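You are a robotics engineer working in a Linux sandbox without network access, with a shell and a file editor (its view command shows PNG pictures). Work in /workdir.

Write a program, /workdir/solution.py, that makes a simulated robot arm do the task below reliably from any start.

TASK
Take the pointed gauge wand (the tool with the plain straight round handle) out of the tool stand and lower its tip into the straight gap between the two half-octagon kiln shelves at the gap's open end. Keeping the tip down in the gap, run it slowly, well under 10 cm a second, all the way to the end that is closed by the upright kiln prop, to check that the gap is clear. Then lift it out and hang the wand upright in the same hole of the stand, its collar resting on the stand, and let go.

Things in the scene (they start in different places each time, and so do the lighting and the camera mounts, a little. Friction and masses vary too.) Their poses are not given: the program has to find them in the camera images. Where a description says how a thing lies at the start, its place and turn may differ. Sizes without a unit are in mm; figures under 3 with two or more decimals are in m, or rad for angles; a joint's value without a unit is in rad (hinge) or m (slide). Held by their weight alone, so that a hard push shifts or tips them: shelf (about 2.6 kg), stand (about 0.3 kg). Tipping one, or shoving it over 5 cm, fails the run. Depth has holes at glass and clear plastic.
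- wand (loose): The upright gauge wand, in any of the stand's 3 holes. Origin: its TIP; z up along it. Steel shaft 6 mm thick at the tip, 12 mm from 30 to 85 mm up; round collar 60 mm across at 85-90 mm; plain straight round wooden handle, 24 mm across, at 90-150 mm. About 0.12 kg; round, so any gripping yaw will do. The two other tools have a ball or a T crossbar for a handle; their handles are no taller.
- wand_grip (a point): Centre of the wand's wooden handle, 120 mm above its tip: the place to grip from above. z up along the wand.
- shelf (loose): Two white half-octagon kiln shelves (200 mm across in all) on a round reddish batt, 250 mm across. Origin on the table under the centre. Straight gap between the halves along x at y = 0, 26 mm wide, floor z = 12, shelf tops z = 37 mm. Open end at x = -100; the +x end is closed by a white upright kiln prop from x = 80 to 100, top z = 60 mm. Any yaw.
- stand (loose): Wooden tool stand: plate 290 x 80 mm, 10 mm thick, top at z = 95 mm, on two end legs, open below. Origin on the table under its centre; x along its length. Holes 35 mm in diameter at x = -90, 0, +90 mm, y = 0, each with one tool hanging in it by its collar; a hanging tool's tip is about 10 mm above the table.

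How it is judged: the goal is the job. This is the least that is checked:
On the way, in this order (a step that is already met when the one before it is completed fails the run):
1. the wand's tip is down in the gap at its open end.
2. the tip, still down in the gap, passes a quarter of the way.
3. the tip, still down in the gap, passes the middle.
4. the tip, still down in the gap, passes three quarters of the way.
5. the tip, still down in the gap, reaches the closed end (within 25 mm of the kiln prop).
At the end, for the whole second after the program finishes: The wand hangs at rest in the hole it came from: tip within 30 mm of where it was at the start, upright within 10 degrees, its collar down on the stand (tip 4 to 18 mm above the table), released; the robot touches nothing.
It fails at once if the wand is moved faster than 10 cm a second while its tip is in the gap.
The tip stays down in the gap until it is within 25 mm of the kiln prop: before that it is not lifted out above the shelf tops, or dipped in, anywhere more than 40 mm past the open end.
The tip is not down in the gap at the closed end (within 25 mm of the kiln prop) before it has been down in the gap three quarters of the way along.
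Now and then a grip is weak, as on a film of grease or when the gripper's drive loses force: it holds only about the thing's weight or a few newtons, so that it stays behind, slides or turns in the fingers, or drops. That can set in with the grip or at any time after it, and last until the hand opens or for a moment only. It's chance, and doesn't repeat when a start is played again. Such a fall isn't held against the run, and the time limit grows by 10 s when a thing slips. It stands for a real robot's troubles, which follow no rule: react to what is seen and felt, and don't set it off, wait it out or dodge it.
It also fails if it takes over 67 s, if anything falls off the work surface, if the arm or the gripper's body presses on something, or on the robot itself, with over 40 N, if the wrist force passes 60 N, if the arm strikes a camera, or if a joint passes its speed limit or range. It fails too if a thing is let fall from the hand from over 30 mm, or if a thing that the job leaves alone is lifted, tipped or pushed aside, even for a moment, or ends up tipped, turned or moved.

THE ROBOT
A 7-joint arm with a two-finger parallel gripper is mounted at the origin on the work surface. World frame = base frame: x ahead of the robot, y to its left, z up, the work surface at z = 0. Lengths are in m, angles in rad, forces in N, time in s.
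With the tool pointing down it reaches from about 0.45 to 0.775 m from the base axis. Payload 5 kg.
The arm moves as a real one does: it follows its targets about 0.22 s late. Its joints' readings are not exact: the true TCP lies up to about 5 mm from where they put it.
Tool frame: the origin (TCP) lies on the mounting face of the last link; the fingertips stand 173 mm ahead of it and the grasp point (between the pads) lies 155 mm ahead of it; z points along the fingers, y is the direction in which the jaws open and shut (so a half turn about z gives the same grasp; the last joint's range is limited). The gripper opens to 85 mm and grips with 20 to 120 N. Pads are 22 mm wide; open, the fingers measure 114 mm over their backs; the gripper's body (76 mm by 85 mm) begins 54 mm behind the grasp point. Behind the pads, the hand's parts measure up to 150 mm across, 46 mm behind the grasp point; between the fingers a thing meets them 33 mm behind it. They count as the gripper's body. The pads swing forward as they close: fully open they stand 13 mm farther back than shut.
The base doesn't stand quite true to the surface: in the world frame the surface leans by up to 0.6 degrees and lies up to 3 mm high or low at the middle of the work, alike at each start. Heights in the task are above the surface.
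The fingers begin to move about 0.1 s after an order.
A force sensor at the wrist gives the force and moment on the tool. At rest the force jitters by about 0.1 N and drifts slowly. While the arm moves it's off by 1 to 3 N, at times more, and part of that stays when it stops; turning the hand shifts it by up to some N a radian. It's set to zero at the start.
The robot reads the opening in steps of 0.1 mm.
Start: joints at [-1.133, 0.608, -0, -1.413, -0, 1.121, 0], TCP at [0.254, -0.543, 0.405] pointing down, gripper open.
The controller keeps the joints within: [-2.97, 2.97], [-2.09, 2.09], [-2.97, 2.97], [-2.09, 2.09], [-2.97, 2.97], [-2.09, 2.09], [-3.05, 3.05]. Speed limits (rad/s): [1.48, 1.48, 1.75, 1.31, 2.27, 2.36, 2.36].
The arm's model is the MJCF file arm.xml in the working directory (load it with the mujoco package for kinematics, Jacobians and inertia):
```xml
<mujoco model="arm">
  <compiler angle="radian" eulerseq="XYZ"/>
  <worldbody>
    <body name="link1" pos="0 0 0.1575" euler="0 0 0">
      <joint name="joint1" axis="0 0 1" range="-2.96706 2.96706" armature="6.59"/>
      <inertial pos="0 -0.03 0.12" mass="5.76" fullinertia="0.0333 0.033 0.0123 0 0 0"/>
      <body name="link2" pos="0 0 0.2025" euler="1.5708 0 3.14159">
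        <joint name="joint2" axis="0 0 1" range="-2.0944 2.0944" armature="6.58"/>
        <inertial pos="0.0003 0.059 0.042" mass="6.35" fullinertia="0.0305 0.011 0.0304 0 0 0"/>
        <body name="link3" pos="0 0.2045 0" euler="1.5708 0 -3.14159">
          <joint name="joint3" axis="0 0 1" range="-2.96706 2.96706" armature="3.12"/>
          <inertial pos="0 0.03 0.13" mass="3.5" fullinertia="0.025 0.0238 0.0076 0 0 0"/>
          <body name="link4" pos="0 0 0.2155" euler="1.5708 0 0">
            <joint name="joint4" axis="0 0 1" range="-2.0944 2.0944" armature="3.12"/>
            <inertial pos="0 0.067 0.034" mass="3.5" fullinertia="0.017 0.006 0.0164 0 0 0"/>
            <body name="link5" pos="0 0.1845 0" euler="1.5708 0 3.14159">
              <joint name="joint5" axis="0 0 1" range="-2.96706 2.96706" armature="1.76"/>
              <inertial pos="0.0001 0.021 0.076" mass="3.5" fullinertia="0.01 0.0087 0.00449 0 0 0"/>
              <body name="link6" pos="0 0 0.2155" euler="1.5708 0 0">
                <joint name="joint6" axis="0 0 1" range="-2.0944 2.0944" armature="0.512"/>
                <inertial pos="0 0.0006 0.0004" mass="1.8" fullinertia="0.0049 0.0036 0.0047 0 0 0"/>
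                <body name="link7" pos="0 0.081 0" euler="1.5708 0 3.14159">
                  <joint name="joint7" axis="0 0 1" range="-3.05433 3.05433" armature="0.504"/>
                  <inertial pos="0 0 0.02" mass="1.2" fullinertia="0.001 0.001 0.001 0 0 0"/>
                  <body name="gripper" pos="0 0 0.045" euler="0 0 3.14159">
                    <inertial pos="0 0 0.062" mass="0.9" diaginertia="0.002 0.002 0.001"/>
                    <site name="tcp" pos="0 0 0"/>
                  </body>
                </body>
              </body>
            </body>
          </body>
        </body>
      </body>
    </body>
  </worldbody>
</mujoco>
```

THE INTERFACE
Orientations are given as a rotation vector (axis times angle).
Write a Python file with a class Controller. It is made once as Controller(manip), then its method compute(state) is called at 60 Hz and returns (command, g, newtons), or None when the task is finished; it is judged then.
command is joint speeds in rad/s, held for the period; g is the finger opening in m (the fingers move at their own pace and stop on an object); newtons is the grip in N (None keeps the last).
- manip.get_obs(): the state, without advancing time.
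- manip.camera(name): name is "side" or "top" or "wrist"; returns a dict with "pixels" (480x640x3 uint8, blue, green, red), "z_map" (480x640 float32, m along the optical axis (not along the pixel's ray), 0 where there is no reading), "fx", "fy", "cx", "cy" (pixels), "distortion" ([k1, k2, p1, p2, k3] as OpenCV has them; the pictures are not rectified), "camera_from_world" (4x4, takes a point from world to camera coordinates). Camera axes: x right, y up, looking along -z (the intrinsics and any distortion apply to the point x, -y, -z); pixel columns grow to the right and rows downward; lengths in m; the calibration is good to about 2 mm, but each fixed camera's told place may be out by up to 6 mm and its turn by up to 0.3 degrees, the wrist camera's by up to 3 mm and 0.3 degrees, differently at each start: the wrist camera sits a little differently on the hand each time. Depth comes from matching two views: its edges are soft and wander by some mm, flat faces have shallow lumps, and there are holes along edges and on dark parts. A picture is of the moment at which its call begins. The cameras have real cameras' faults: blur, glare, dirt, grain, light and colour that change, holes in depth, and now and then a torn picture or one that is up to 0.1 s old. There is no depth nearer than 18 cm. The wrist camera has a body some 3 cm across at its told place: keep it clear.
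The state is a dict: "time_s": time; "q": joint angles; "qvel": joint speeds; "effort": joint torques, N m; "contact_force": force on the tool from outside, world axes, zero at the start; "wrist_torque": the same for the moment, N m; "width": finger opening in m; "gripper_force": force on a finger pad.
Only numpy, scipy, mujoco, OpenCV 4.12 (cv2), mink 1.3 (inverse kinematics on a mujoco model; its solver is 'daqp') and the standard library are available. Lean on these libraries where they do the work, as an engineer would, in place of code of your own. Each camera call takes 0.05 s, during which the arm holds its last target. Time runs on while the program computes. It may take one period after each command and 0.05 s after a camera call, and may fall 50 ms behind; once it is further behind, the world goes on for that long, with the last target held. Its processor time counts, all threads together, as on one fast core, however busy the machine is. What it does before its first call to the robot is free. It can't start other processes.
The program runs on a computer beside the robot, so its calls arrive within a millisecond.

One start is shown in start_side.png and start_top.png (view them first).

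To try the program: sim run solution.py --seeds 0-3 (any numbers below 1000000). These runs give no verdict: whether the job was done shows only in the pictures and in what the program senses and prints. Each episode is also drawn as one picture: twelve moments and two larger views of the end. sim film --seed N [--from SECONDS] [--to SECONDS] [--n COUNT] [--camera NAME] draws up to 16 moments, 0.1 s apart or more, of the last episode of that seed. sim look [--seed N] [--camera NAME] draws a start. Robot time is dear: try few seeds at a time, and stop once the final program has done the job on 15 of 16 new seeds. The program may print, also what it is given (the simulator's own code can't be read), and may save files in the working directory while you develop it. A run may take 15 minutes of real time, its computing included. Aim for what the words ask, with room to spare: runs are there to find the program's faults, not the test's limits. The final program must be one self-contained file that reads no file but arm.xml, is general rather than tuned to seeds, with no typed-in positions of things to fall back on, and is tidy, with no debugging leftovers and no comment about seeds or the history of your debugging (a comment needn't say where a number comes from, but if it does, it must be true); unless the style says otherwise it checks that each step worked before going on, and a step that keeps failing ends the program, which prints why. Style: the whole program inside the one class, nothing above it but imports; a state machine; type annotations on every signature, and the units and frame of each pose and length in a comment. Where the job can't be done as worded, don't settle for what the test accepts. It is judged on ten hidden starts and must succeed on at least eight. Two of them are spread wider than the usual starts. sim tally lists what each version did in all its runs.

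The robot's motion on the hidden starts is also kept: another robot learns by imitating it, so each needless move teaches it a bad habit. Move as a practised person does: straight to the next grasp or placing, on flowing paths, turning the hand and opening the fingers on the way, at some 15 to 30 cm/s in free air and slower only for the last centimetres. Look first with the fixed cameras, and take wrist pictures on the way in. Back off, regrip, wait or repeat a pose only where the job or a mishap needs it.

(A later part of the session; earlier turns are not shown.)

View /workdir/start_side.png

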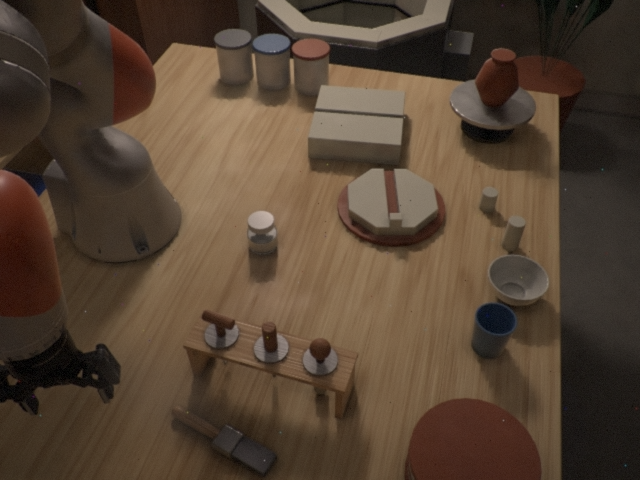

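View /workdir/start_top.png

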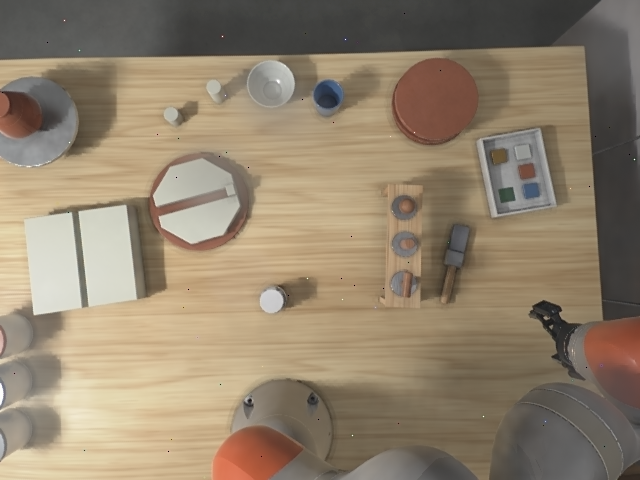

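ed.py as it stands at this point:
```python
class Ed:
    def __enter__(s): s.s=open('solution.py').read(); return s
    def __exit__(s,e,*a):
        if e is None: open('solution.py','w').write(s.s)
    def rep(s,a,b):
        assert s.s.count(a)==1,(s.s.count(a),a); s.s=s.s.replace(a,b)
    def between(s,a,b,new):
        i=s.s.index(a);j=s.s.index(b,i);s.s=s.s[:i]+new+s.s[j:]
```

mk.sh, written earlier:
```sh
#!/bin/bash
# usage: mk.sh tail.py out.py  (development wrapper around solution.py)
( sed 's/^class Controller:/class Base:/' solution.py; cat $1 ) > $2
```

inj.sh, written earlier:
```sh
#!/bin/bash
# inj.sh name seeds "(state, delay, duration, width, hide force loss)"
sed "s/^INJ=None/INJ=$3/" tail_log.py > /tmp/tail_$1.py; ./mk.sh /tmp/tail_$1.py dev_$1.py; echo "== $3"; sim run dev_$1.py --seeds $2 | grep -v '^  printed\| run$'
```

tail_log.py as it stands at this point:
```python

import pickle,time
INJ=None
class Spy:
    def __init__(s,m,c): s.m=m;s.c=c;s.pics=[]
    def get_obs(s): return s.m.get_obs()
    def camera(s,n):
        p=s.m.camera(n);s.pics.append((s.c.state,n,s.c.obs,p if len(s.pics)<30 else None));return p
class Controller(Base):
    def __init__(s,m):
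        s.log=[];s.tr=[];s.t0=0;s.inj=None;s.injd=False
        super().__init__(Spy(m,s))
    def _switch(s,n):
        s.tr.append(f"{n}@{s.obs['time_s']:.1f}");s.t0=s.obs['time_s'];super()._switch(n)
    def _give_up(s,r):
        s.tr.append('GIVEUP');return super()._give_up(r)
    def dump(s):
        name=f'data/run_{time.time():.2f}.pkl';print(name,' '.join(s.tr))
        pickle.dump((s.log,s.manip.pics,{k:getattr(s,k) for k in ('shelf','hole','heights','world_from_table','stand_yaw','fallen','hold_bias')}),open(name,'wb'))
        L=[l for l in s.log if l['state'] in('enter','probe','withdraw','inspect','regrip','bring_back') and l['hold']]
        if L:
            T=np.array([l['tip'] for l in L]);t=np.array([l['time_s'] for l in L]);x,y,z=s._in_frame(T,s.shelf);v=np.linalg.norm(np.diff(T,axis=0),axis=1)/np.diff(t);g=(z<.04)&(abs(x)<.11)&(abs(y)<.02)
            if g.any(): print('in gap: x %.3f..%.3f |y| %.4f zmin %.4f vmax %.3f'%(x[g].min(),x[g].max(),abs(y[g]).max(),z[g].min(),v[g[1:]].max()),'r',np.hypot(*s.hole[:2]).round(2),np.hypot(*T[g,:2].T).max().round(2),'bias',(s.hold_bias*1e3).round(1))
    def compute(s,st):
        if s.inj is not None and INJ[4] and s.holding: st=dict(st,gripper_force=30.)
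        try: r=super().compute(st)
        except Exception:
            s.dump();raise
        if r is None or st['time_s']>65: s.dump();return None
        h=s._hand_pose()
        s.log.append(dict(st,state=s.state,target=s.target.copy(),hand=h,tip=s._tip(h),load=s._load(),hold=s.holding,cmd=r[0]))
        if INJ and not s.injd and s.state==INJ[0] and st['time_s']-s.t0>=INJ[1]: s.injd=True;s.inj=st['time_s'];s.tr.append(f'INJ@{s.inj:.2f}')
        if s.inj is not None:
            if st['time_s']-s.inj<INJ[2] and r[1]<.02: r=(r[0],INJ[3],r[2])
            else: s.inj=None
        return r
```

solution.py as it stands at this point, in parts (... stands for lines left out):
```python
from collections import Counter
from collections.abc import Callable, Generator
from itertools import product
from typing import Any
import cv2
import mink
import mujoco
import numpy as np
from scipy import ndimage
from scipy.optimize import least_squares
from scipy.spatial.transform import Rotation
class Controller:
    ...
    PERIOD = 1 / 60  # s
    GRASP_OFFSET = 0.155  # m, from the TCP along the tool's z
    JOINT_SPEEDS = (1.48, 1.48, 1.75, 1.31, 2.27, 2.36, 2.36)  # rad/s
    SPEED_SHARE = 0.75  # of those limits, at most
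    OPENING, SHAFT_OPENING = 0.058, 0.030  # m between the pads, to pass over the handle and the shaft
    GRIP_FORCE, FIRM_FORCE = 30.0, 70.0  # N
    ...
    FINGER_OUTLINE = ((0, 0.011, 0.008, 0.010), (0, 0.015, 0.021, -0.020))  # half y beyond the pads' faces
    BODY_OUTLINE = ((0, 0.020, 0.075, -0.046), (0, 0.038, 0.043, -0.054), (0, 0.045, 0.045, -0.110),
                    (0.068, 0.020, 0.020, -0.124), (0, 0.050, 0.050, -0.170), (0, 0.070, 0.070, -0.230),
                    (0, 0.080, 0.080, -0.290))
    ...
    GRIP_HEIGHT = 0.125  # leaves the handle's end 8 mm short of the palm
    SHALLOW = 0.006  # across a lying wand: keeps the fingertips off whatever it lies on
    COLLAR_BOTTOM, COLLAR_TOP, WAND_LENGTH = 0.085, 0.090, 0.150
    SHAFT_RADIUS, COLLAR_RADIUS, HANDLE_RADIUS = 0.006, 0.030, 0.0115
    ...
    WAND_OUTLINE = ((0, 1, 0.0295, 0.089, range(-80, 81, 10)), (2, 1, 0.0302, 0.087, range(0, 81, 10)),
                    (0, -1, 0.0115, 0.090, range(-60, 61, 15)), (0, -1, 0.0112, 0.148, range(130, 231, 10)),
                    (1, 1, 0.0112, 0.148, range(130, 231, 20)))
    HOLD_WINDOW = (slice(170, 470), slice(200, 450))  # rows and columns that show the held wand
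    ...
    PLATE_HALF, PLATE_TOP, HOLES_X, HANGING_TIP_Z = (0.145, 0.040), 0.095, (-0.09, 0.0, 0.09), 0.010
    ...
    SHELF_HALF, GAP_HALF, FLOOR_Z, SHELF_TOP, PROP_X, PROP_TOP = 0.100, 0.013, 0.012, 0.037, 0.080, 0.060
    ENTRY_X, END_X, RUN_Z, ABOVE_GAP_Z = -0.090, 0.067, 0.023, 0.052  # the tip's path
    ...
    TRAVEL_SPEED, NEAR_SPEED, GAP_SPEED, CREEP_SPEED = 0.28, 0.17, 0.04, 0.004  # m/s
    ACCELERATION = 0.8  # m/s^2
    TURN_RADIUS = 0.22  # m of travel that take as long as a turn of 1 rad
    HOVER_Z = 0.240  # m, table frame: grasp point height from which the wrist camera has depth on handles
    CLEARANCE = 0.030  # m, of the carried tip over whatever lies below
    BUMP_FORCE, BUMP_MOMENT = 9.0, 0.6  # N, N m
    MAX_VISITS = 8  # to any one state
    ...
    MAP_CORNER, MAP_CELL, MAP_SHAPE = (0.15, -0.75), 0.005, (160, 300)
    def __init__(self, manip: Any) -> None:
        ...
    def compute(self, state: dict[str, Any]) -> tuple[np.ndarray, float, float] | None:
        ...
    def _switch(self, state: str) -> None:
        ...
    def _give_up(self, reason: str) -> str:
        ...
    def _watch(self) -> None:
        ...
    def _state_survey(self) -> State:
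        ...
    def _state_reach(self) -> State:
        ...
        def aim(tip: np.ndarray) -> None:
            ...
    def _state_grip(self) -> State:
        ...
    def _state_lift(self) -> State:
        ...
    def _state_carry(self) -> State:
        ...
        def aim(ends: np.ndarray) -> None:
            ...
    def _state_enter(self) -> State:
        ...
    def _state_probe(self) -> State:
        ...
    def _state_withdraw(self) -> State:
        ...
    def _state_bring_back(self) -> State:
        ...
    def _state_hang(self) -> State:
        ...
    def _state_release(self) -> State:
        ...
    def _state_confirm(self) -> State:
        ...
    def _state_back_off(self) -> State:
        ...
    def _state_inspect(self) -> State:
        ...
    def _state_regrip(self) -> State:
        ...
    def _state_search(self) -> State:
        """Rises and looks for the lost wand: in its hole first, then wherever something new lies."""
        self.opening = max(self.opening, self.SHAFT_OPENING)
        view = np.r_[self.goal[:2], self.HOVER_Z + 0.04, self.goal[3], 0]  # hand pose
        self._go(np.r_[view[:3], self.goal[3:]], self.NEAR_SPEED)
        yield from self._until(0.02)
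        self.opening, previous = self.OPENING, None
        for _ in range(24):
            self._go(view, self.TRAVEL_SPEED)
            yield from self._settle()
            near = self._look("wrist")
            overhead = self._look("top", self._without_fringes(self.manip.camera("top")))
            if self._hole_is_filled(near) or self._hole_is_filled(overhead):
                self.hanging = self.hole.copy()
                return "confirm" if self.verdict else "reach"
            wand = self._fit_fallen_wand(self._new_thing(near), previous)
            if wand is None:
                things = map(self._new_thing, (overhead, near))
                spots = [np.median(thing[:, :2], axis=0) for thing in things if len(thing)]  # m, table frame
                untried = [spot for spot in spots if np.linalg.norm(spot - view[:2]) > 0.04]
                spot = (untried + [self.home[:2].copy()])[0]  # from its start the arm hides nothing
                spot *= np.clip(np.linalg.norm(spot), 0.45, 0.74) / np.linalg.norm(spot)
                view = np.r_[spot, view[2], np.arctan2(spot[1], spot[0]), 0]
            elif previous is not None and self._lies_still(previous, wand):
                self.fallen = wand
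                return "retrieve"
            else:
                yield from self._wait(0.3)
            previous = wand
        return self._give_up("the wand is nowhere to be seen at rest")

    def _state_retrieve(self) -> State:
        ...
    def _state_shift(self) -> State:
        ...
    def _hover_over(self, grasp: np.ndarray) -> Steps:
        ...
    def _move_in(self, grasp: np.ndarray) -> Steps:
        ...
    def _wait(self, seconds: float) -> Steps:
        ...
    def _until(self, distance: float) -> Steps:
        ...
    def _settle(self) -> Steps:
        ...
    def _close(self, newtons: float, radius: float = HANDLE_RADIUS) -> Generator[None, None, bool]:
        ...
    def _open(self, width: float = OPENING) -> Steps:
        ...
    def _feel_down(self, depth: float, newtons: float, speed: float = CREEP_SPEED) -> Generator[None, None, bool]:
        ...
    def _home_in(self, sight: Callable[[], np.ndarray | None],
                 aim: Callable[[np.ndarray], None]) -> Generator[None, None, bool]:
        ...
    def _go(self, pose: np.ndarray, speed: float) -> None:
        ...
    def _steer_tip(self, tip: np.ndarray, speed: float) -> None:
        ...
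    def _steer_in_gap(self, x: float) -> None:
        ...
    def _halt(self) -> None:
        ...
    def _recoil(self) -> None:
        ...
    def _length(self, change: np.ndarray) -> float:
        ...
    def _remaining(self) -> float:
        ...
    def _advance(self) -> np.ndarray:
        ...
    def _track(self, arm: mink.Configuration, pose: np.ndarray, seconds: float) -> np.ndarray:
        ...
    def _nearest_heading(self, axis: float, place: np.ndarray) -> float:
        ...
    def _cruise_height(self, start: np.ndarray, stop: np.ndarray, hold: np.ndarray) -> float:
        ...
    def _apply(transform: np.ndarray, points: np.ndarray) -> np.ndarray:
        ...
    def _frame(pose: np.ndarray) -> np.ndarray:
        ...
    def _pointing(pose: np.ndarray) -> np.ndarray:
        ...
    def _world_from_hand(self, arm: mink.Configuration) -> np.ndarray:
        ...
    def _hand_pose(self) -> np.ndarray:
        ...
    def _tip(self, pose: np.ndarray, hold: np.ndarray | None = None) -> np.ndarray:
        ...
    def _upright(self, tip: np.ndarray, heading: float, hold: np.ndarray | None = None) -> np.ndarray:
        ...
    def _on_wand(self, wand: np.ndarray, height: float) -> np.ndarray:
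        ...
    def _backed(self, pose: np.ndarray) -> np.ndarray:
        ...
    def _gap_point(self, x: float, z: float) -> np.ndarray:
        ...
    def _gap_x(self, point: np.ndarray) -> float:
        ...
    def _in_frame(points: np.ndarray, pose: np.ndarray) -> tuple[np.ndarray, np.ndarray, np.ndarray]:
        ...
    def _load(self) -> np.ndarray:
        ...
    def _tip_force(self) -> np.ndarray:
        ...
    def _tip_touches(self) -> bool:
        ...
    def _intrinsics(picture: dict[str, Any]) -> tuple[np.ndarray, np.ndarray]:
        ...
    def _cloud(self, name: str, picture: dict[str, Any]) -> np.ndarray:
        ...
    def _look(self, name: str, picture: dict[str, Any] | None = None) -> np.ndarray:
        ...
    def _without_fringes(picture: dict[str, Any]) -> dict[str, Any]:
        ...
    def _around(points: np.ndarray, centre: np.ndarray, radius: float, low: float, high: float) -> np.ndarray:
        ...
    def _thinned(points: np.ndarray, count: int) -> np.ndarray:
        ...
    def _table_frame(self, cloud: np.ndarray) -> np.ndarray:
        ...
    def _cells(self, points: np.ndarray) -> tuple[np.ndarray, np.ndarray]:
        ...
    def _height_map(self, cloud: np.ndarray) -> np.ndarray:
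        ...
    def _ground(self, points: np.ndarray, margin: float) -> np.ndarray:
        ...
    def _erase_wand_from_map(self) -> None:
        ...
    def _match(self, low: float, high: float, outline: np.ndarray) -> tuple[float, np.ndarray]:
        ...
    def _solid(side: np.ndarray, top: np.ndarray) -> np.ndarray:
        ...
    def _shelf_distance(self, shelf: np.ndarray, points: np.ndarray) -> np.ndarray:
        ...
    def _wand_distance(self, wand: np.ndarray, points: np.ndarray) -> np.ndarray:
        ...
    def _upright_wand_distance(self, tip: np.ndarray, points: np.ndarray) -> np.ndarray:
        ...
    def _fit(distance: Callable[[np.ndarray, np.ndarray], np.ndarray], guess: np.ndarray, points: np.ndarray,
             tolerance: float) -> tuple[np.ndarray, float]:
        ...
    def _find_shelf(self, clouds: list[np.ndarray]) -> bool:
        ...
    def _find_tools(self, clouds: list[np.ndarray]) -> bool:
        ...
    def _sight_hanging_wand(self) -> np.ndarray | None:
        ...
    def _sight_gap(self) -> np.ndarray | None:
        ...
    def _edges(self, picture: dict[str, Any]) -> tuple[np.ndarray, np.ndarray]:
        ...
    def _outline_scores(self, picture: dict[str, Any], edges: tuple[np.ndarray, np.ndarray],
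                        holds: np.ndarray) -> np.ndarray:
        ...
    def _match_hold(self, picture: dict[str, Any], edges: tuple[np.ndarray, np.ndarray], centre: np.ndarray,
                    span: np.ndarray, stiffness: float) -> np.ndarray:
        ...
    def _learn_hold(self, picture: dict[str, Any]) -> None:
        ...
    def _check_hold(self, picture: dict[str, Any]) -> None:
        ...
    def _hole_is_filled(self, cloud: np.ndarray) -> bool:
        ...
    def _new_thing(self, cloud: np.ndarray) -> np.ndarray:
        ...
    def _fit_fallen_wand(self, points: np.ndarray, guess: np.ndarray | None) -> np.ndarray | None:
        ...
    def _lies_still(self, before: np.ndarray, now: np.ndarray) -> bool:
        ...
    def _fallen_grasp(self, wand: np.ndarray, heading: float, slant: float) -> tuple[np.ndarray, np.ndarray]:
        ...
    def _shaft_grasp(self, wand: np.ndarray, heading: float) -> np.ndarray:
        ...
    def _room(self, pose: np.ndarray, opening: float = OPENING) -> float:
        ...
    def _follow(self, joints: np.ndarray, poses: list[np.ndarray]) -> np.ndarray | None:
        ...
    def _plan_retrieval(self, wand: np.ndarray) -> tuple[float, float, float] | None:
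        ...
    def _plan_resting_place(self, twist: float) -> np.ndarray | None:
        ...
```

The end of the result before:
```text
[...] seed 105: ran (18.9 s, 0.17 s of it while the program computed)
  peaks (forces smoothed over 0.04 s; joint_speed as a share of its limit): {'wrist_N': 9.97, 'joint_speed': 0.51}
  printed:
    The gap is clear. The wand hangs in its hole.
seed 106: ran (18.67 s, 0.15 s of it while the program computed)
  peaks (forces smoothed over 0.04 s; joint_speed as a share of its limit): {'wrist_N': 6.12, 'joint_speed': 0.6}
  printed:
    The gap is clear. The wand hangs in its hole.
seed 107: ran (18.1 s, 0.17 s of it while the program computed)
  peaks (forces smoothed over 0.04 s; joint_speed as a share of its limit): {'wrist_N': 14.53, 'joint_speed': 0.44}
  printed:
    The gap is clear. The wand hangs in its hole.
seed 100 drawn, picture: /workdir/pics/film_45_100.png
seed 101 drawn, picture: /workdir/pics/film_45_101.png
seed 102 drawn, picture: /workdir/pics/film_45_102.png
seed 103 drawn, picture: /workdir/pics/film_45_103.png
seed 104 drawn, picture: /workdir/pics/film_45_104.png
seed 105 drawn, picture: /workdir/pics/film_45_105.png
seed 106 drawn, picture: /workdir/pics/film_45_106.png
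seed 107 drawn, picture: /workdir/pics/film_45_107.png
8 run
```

```bash
cd /workdir; sim run solution.py --seeds 108-115
```

```text
seed 108: ran (18.31 s, 0.23 s of it while the program computed)
  peaks (forces smoothed over 0.04 s; joint_speed as a share of its limit): {'wrist_N': 6.22, 'joint_speed': 0.53}
  printed:
    The gap is clear. The wand hangs in its hole.
seed 109: ran (17.83 s, 0.22 s of it while the program computed)
  peaks (forces smoothed over 0.04 s; joint_speed as a share of its limit): {'wrist_N': 8.31, 'joint_speed': 0.61}
  printed:
    The gap is clear. The wand hangs in its hole.
seed 110: ran (18.05 s, 0.2 s of it while the program computed)
  peaks (forces smoothed over 0.04 s; joint_speed as a share of its limit): {'wrist_N': 5.82, 'joint_speed': 0.7}
  printed:
    The gap is clear. The wand hangs in its hole.
seed 111: ran (17.17 s, 0.16 s of it while the program computed)
  peaks (forces smoothed over 0.04 s; joint_speed as a share of its limit): {'wrist_N': 7.62, 'joint_speed': 0.44}
  printed:
    The gap is clear. The wand hangs in its hole.
seed 112: ran (19.31 s, 0.16 s of it while the program computed)
  peaks (forces smoothed over 0.04 s; joint_speed as a share of its limit): {'wrist_N': 6.65, 'joint_speed': 0.44}
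  printed:
    The gap is clear. The wand hangs in its hole.
seed 113: ran (18.83 s, 0.12 s of it while the program computed)
  peaks (forces smoothed over 0.04 s; joint_speed as a share of its limit): {'wrist_N': 10.08, 'joint_speed': 0.6}
  printed:
    The gap is clear. The wand hangs in its hole.
seed 114: ran (18.32 s, 0.16 s of it while the program computed)
  peaks (forces smoothed over 0.04 s; joint_speed as a share of its limit): {'wrist_N': 11.48, 'joint_speed': 0.46}
  printed:
    The gap is clear. The wand hangs in its hole.
seed 115: ran (18.62 s, 0.2 s of it while the program computed)
  peaks (forces smoothed over 0.04 s; joint_speed as a share of its limit): {'wrist_N': 10.98, 'joint_speed': 0.49}
  printed:
    The gap is clear. The wand hangs in its hole.
seed 108 drawn, picture: /workdir/pics/film_53_108.png
seed 109 drawn, picture: /workdir/pics/film_53_109.png
seed 110 drawn, picture: /workdir/pics/film_53_110.png
seed 111 drawn, picture: /workdir/pics/film_53_111.png
seed 112 drawn, picture: /workdir/pics/film_53_112.png
seed 113 drawn, picture: /workdir/pics/film_53_113.png
seed 114 drawn, picture: /workdir/pics/film_53_114.png
seed 115 drawn, picture: /workdir/pics/film_53_115.png
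8 run
```

```bash
cd /workdir; python -c "
import cv2,glob,numpy as np
T=[]
for s in range(100,116):
  im=cv2.imread(glob.glob(f'pics/film_*_{s}.png')[0])
  T.append(np.hstack([im[60:200,70:270],im[225+40:225+180,670:870],cv2.resize(im[675:1000,130:470],(146,140))]))
cv2.imwrite('m.png',np.vstack([np.hstack(T[i:i+2]) for i in range(0,16,2)]))"
./inj.sh a 21 "('bring_back',1.1,0.2,0.035,1)" > /tmp/a.txt 2>&1 &
./inj.sh b 22 "('probe',1.5,0.1,0.026,1)" > /tmp/b.txt 2>&1 &
./inj.sh c 23 "('carry',0.6,0.2,0.035,1)" > /tmp/c.txt 2>&1 &
wait; cat /tmp/[abc].txt
```

View /workdir/m.png

```text
== ('bring_back',1.1,0.2,0.035,1)
seed 21: stopped at 65.02 s: the program stopped with an error, or used up its computing time (65.02 s, 0.12 s of it while the program computed)
  peaks (forces smoothed over 0.04 s; joint_speed as a share of its limit): {'wrist_N': 5.49, 'joint_speed': 0.55}
    Traceback (most recent call last):
      File "/workdir/dev_a.py", line 1171, in compute
        if r is None or st['time_s']>65: s.dump();return None
                                         ~~~~~~^^
      File "/workdir/dev_a.py", line 1161, in dump
        pickle.dump((s.log,s.manip.pics,{k:getattr(s,k) for k in ('shelf','hole','heights','world_from_table','stand_yaw','fallen','hold_bias')}),open(name,'wb'))
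        ~~~~~~~~~~~^^^^^^^^^^^^^^^^^^^^^^^^^^^^^^^^^^^^^^^^^^^^^^^^^^^^^^^^^^^^^^^^^^^^^^^^^^^^^^^^^^^^^^^^^^^^^^^^^^^^^^^^^^^^^^^^^^^^^^^^^^^^^^^^^^^^^^^^^^^^^^^
    OSError: [Errno 27] File too large
    The wand has left the fingers.
    data/run_1799222911.61.pkl survey@0.0 reach@0.0 grip@3.4 lift@3.7 carry@4.4 enter@6.5 probe@8.1 withdraw@12.3 bring_back@12.9 INJ@14.05 search@14.6
seed 21 drawn, picture: /workdir/pics/film_56_21.png
== ('probe',1.5,0.1,0.026,1)
seed 22: ran (23.51 s, 0.14 s of it while the program computed)
  peaks (forces smoothed over 0.04 s; joint_speed as a share of its limit): {'wrist_N': 11.63, 'joint_speed': 0.52}
    The wand has slipped: 0.011 m down, turned 0.01 rad.
    Stopped to inspect 0.076 m into the gap.
    The gap is clear. The wand hangs in its hole.
    data/run_1799222827.12.pkl survey@0.0 reach@0.0 grip@3.6 lift@3.9 carry@4.8 enter@5.7 probe@7.6 INJ@9.09 inspect@9.3 probe@10.3 regrip@12.8 withdraw@15.0 bring_back@15.7 hang@17.3 release@20.9 confirm@21.1 end@22.2
    in gap: x -0.090..0.067 |y| 0.0016 zmin 0.0119 vmax 0.656 r 0.67 0.54 bias [0.  0.  1.5 0. ]
seed 22 drawn, picture: /workdir/pics/film_55_22.png
== ('carry',0.6,0.2,0.035,1)
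seed 23: stopped at 57.27 s: the program stopped with an error, or used up its computing time (57.27 s, 0.7 s of it while the program computed)
  peaks (forces smoothed over 0.04 s; joint_speed as a share of its limit): {'wrist_N': 6.9, 'joint_speed': 0.61}
    Traceback (most recent call last):
      File "/workdir/dev_c.py", line 1171, in compute
        if r is None or st['time_s']>65: s.dump();return None
                                         ~~~~~~^^
      File "/workdir/dev_c.py", line 1161, in dump
        pickle.dump((s.log,s.manip.pics,{k:getattr(s,k) for k in ('shelf','hole','heights','world_from_table','stand_yaw','fallen','hold_bias')}),open(name,'wb'))
        ~~~~~~~~~~~^^^^^^^^^^^^^^^^^^^^^^^^^^^^^^^^^^^^^^^^^^^^^^^^^^^^^^^^^^^^^^^^^^^^^^^^^^^^^^^^^^^^^^^^^^^^^^^^^^^^^^^^^^^^^^^^^^^^^^^^^^^^^^^^^^^^^^^^^^^^^^^
    OSError: [Errno 27] File too large
    The wand has left the fingers.
    The wand has slipped: 0.004 m down, turned -0.03 rad.
    The gap is clear. The wand hangs in its hole.
    data/run_1799222892.76.pkl survey@0.0 reach@0.0 grip@3.0 lift@3.4 carry@4.1 INJ@4.70 search@5.2 retrieve@6.8 shift@6.8 search@17.3 retrieve@20.3 bring_back@25.8 hang@28.4 release@32.2 reach@32.9 grip@35.9 lift@36.3 hang@37.1 release@40.6 reach@41.4 grip@43.0 lift@43.4 carry@44.0 enter@46.1 probe@47.5 withdraw@51.8 bring_back@52.4 hang@54.4 release@56.0 confirm@56.1 end@57.2
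seed 23 drawn, picture: /workdir/pics/film_54_23.png
```

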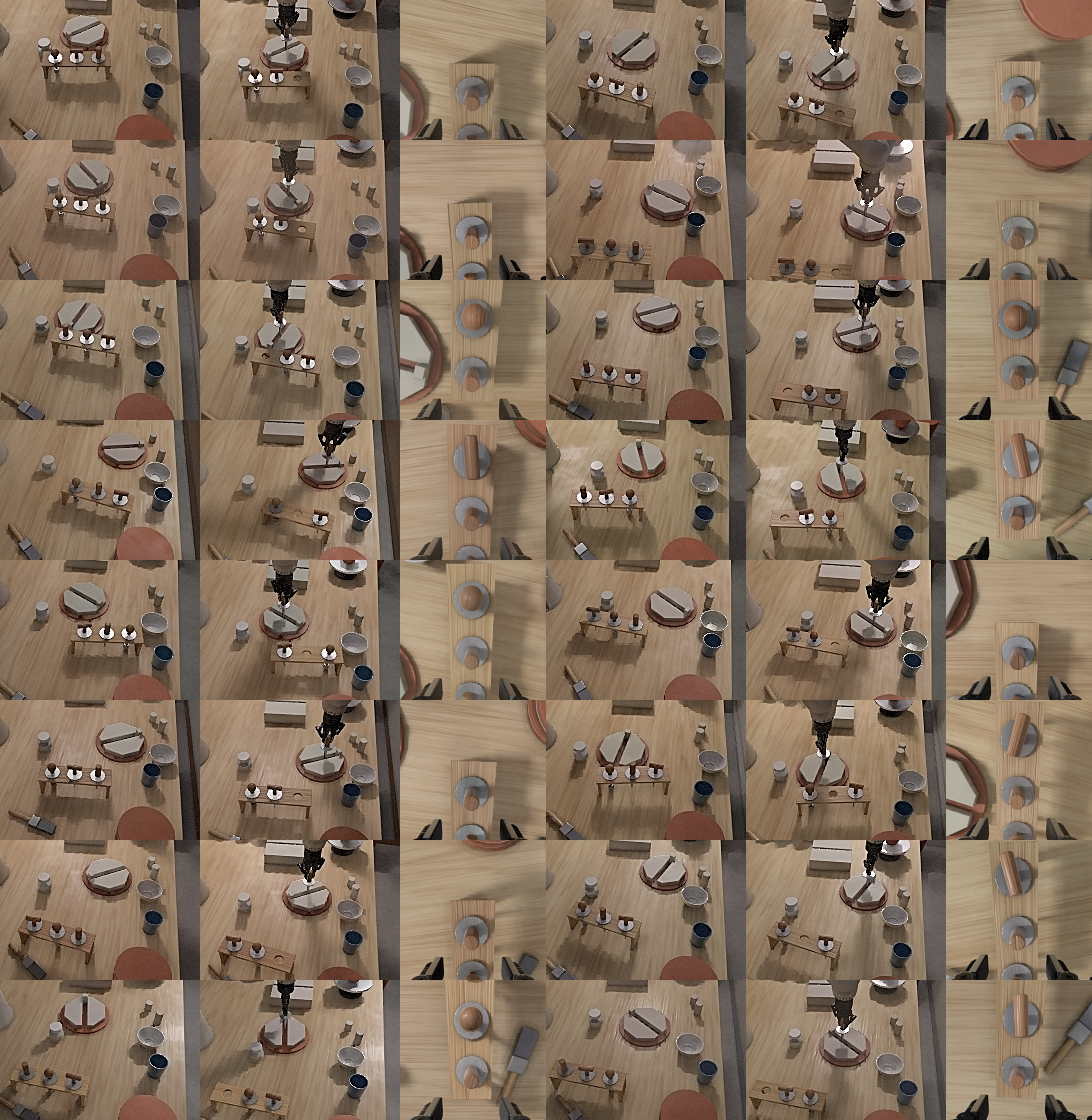

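```bash
cd /workdir; rm data/run_1799222911.61.pkl data/run_1799222892.76.pkl; sim film --seed 23 --from 35.5 --to 37 --n 8 --camera wrist
```

View /workdir/pics/film_56_21.png

View /workdir/pics/part_3_23.png

```text
picture: /workdir/pics/part_3_23.png
```

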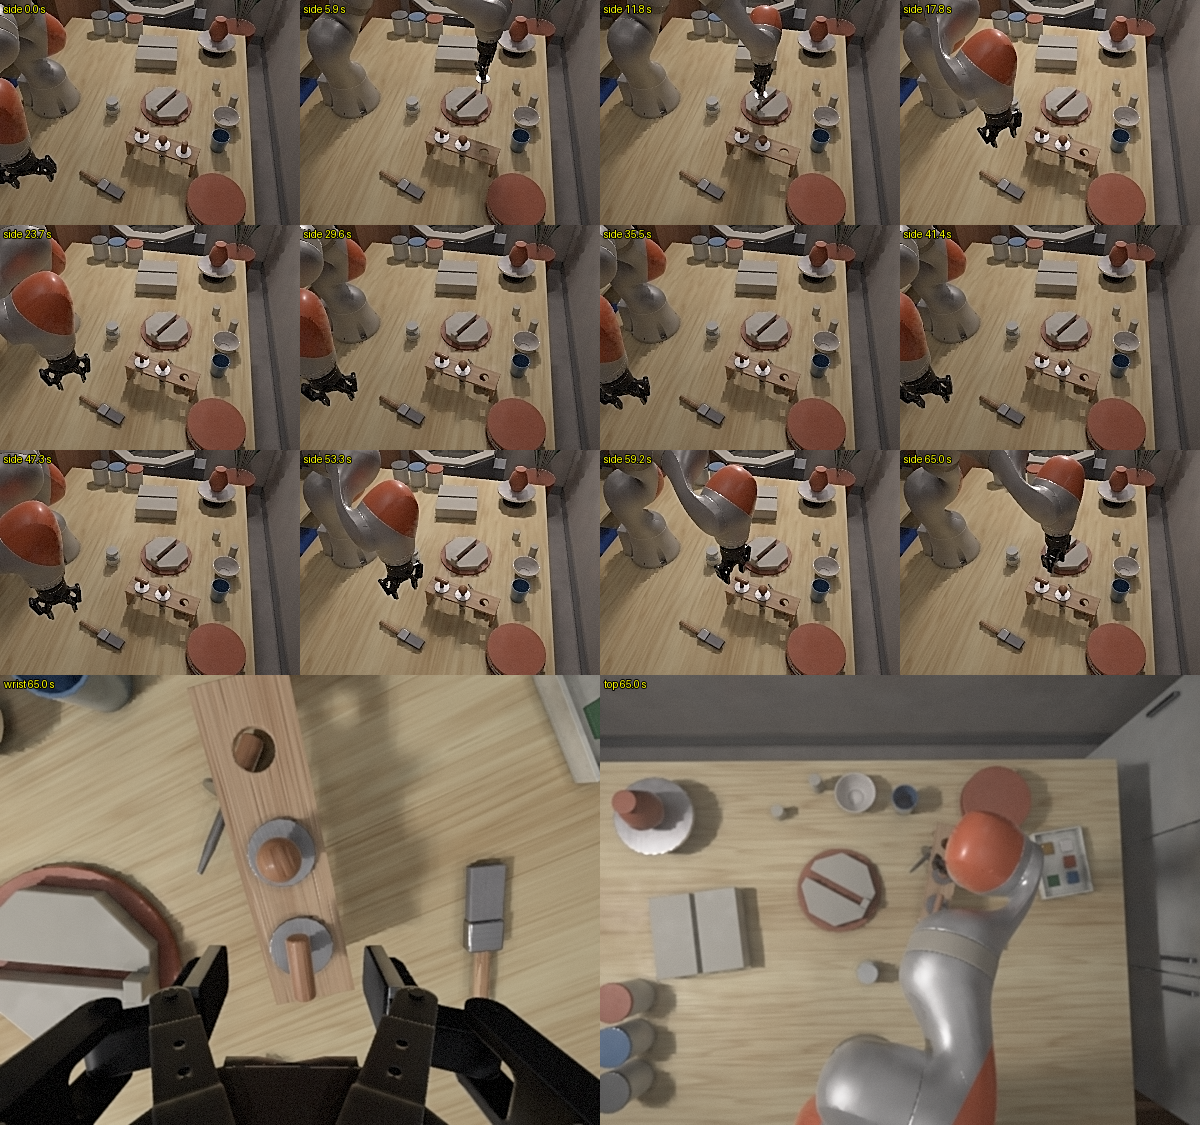

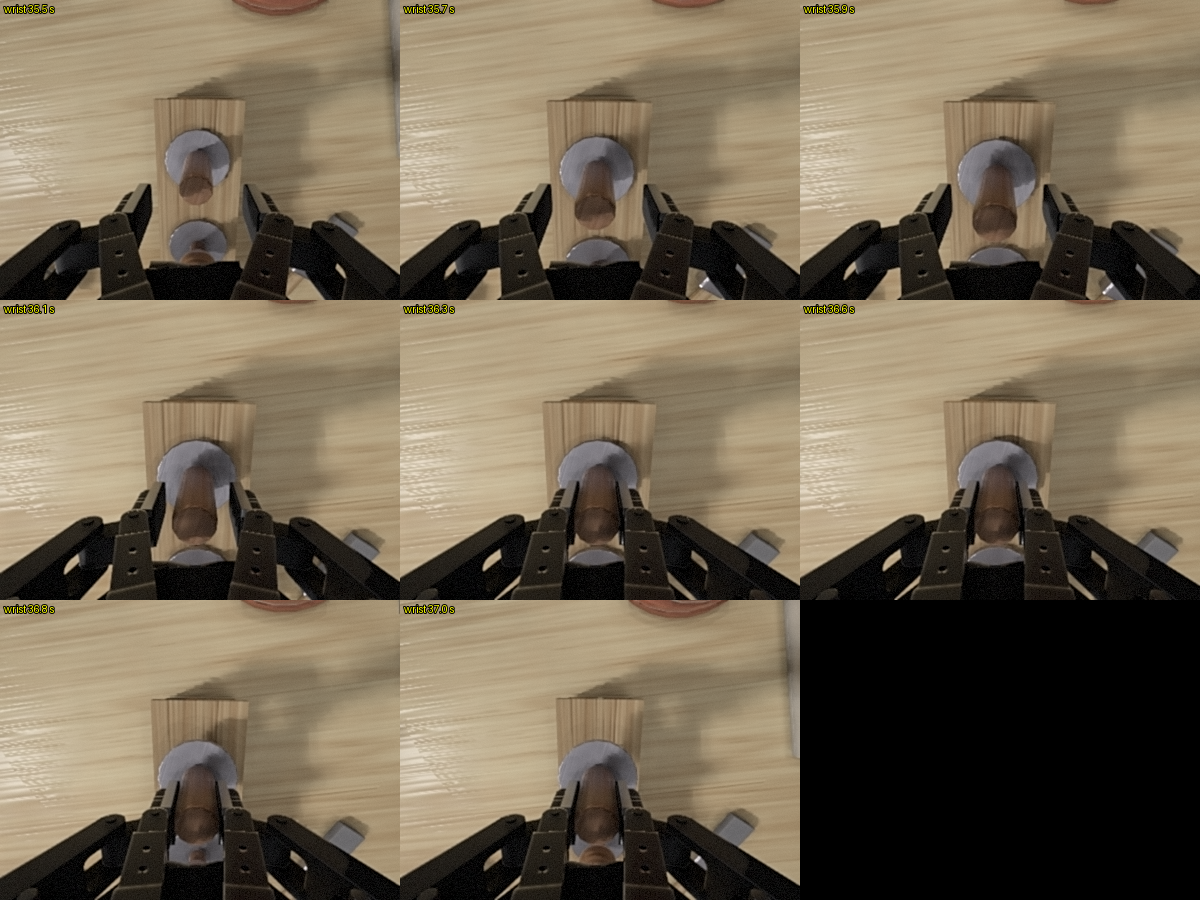

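```bash
cd /workdir; python - <<'E'
from ed import Ed
with Ed() as e:
  e.rep('''        self.opening, previous = self.OPENING, None
        for _ in range(24):''','''        self.opening, previous, misses = self.OPENING, None, 0
        for _ in range(24):''')
  e.rep('''            if wand is None:
                things =''','''            if wand is None:
                misses += 1
                if misses > 4:
                    return self._give_up("the fallen wand is hidden from the cameras")
                things =''')
  e.rep("the wand is nowhere to be seen at rest","the fallen wand does not come to rest")
s=open('tail_log.py').read().replace("len(s.pics)<30","len(s.pics)<2");open('tail_log.py','w').write(s)
E
./inj.sh a 21 "('bring_back',1.1,0.2,0.035,1)" > /tmp/a.txt 2>&1 &
sim run solution.py --seeds 116-118; wait; cat /tmp/a.txt; sim tally | tail -30
mkdir -p dev && mv dev*.py t[0-9]*.py tail_*.py proto.py grab.py plot.py lib.py ed.py mk.sh inj.sh m.png dev/; rm -rf data __pycache__; ls
```

```text
seed 116: ran (19.09 s, 0.36 s of it while the program computed)
  peaks (forces smoothed over 0.04 s; joint_speed as a share of its limit): {'wrist_N': 7.02, 'joint_speed': 0.7}
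  printed:
    The gap is clear. The wand hangs in its hole.
seed 117: ran (18.9 s, 0.18 s of it while the program computed)
  peaks (forces smoothed over 0.04 s; joint_speed as a share of its limit): {'wrist_N': 7.38, 'joint_speed': 0.57}
  printed:
    The gap is clear. The wand hangs in its hole.
seed 118: ran (18.77 s, 0.24 s of it while the program computed)
  peaks (forces smoothed over 0.04 s; joint_speed as a share of its limit): {'wrist_N': 5.99, 'joint_speed': 0.34}
  printed:
    The gap is clear. The wand hangs in its hole.
seed 116 drawn, picture: /workdir/pics/film_59_116.png
seed 117 drawn, picture: /workdir/pics/film_59_117.png
seed 118 drawn, picture: /workdir/pics/film_59_118.png
3 run
== ('bring_back',1.1,0.2,0.035,1)
seed 21: ran (17.87 s, 0.67 s of it while the program computed)
  peaks (forces smoothed over 0.04 s; joint_speed as a share of its limit): {'wrist_N': 5.44, 'joint_speed': 0.57}
    The wand has left the fingers.
    Stopped in 'shift': the fallen wand cannot be reached without a collision.
    data/run_1799222981.19.pkl survey@0.0 reach@0.0 grip@3.6 lift@3.9 carry@4.6 enter@6.7 probe@8.3 withdraw@12.5 bring_back@13.2 INJ@14.28 search@14.8 retrieve@16.4 shift@16.4 GIVEUP end@16.4
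    in gap: x -0.090..0.067 |y| 0.0001 zmin 0.0230 vmax 0.041 r 0.71 0.61 bias [0. 0. 0. 0.]
seed 21 drawn, picture: /workdir/pics/film_60_21.png
versions 1-9: 27 runs
version 10, dev_a.py: 2 runs, on seeds 10-11; peak wrist force 13 N, highest fall 102 mm, largest shift of a thing to be left alone 7 mm
version 11, dev_b.py: 1 runs, on seeds 12; peak wrist force 9 N, highest fall 40 mm, largest shift of a thing to be left alone 484 mm
version 12, dev_a.py: 2 runs, on seeds 14-15; peak wrist force 10 N, highest fall 38 mm, largest shift of a thing to be left alone 2 mm
version 13, dev_c.py: 1 runs, on seeds 16; peak wrist force 7 N, highest fall 101 mm, largest shift of a thing to be left alone 1 mm
version 14, dev_d.py: 1 runs, on seeds 17; peak wrist force 5 N, highest fall 34 mm, largest shift of a thing to be left alone 5 mm
version 15, dev_r.py: 3 runs, on seeds 18-20; peak wrist force 10 N, highest fall 34 mm, largest shift of a thing to be left alone 5 mm
version 16, solution.py: 16 runs, on seeds 100-115; peak wrist force 14 N, highest fall 0 mm, largest shift of a thing to be left alone 1 mm
version 17, dev_b.py: 1 runs, on seeds 22; peak wrist force 12 N, highest fall 6 mm, largest shift of a thing to be left alone 0 mm
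version 18, dev_c.py: 1 runs, on seeds 23; peak wrist force 7 N, highest fall 84 mm, largest shift of a thing to be left alone 1 mm
version 19, dev_a.py: 1 runs, on seeds 21; peak wrist force 6 N, highest fall 113 mm, largest shift of a thing to be left alone 151 mm
version 20, dev_a.py: 1 runs, on seeds 21; peak wrist force 5 N, highest fall 113 mm, largest shift of a thing to be left alone 163 mm
version 21, solution.py as it stands: 3 runs, on seeds 116-118; peak wrist force 7 N, highest fall 0 mm, largest shift of a thing to be left alone 1 mm
arm.xml
dev
pics
solution.py
start_side.png
start_top.png
```

```bash
cd /workdir; sim look --seed 21 --camera top; python -c "
import cv2,glob,os,numpy as np
a=cv2.resize(cv2.imread(max(glob.glob('pics/look_*'),key=os.path.getmtime)),(600,450));f=cv2.imread('pics/film_60_21.png')
cv2.imwrite('dev/m.png',np.vstack([np.hstack([a,f[675:,600:],f[675:,:600]]),np.hstack([cv2.imread(f'pics/film_59_{s}.png')[675:,:600] for s in (116,117,118)])]))"
```

View /workdir/dev/m.png

```text
picture: /workdir/pics/look_9.png
```

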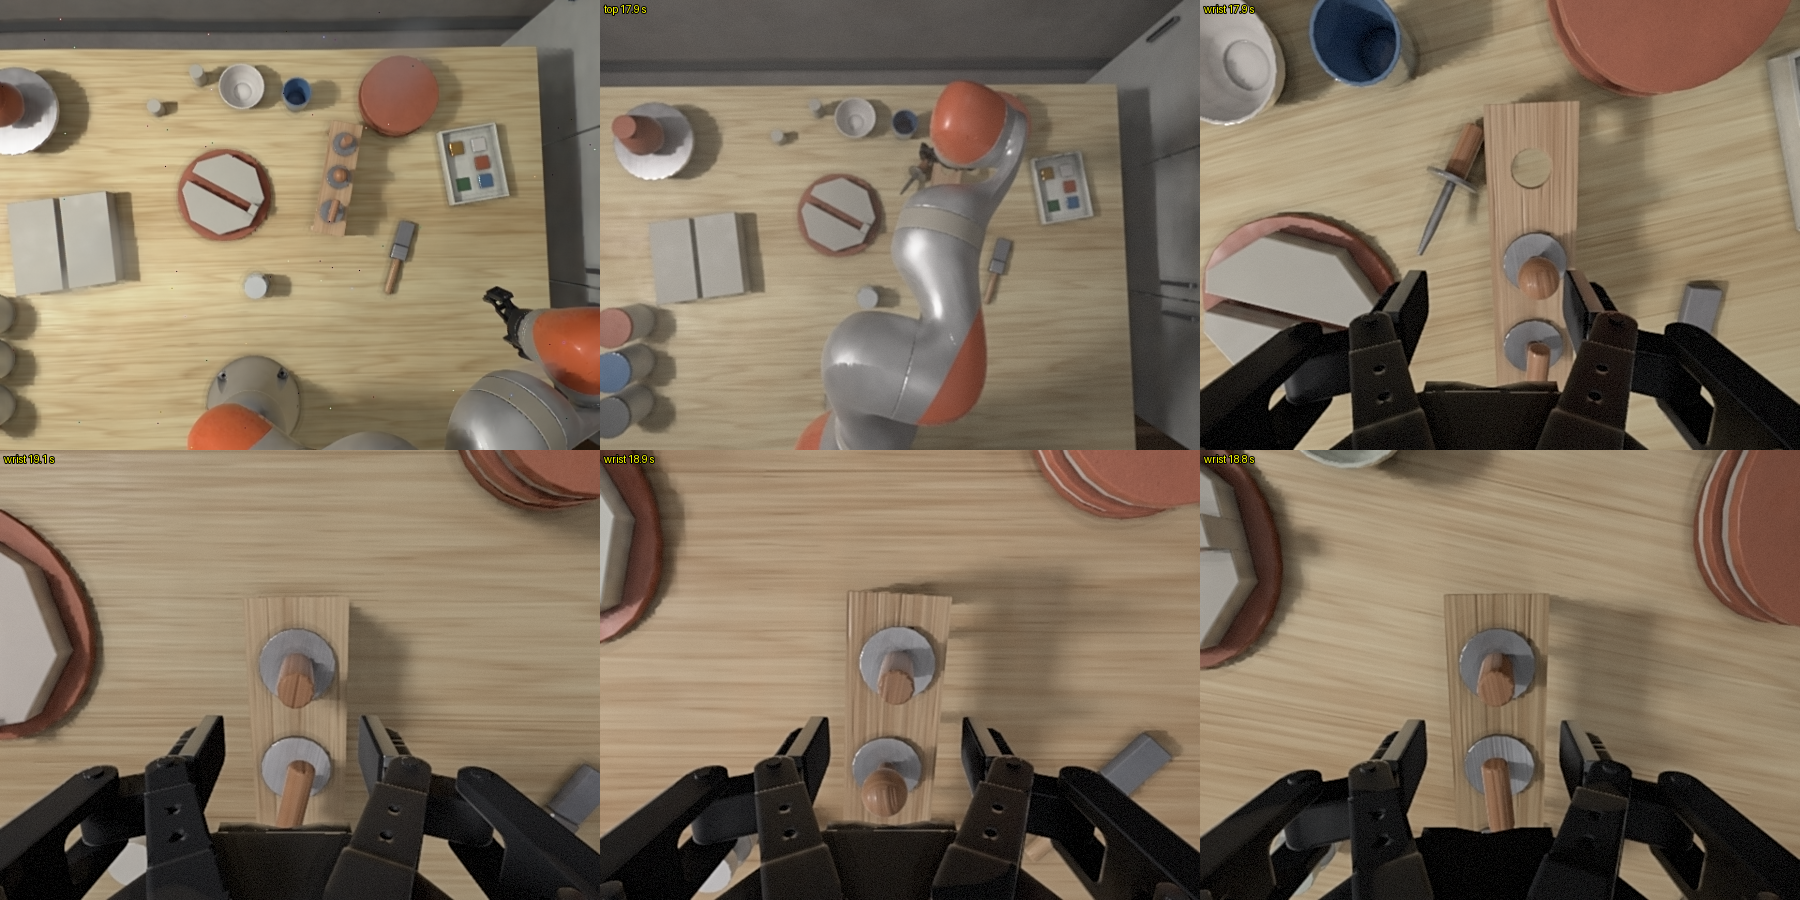

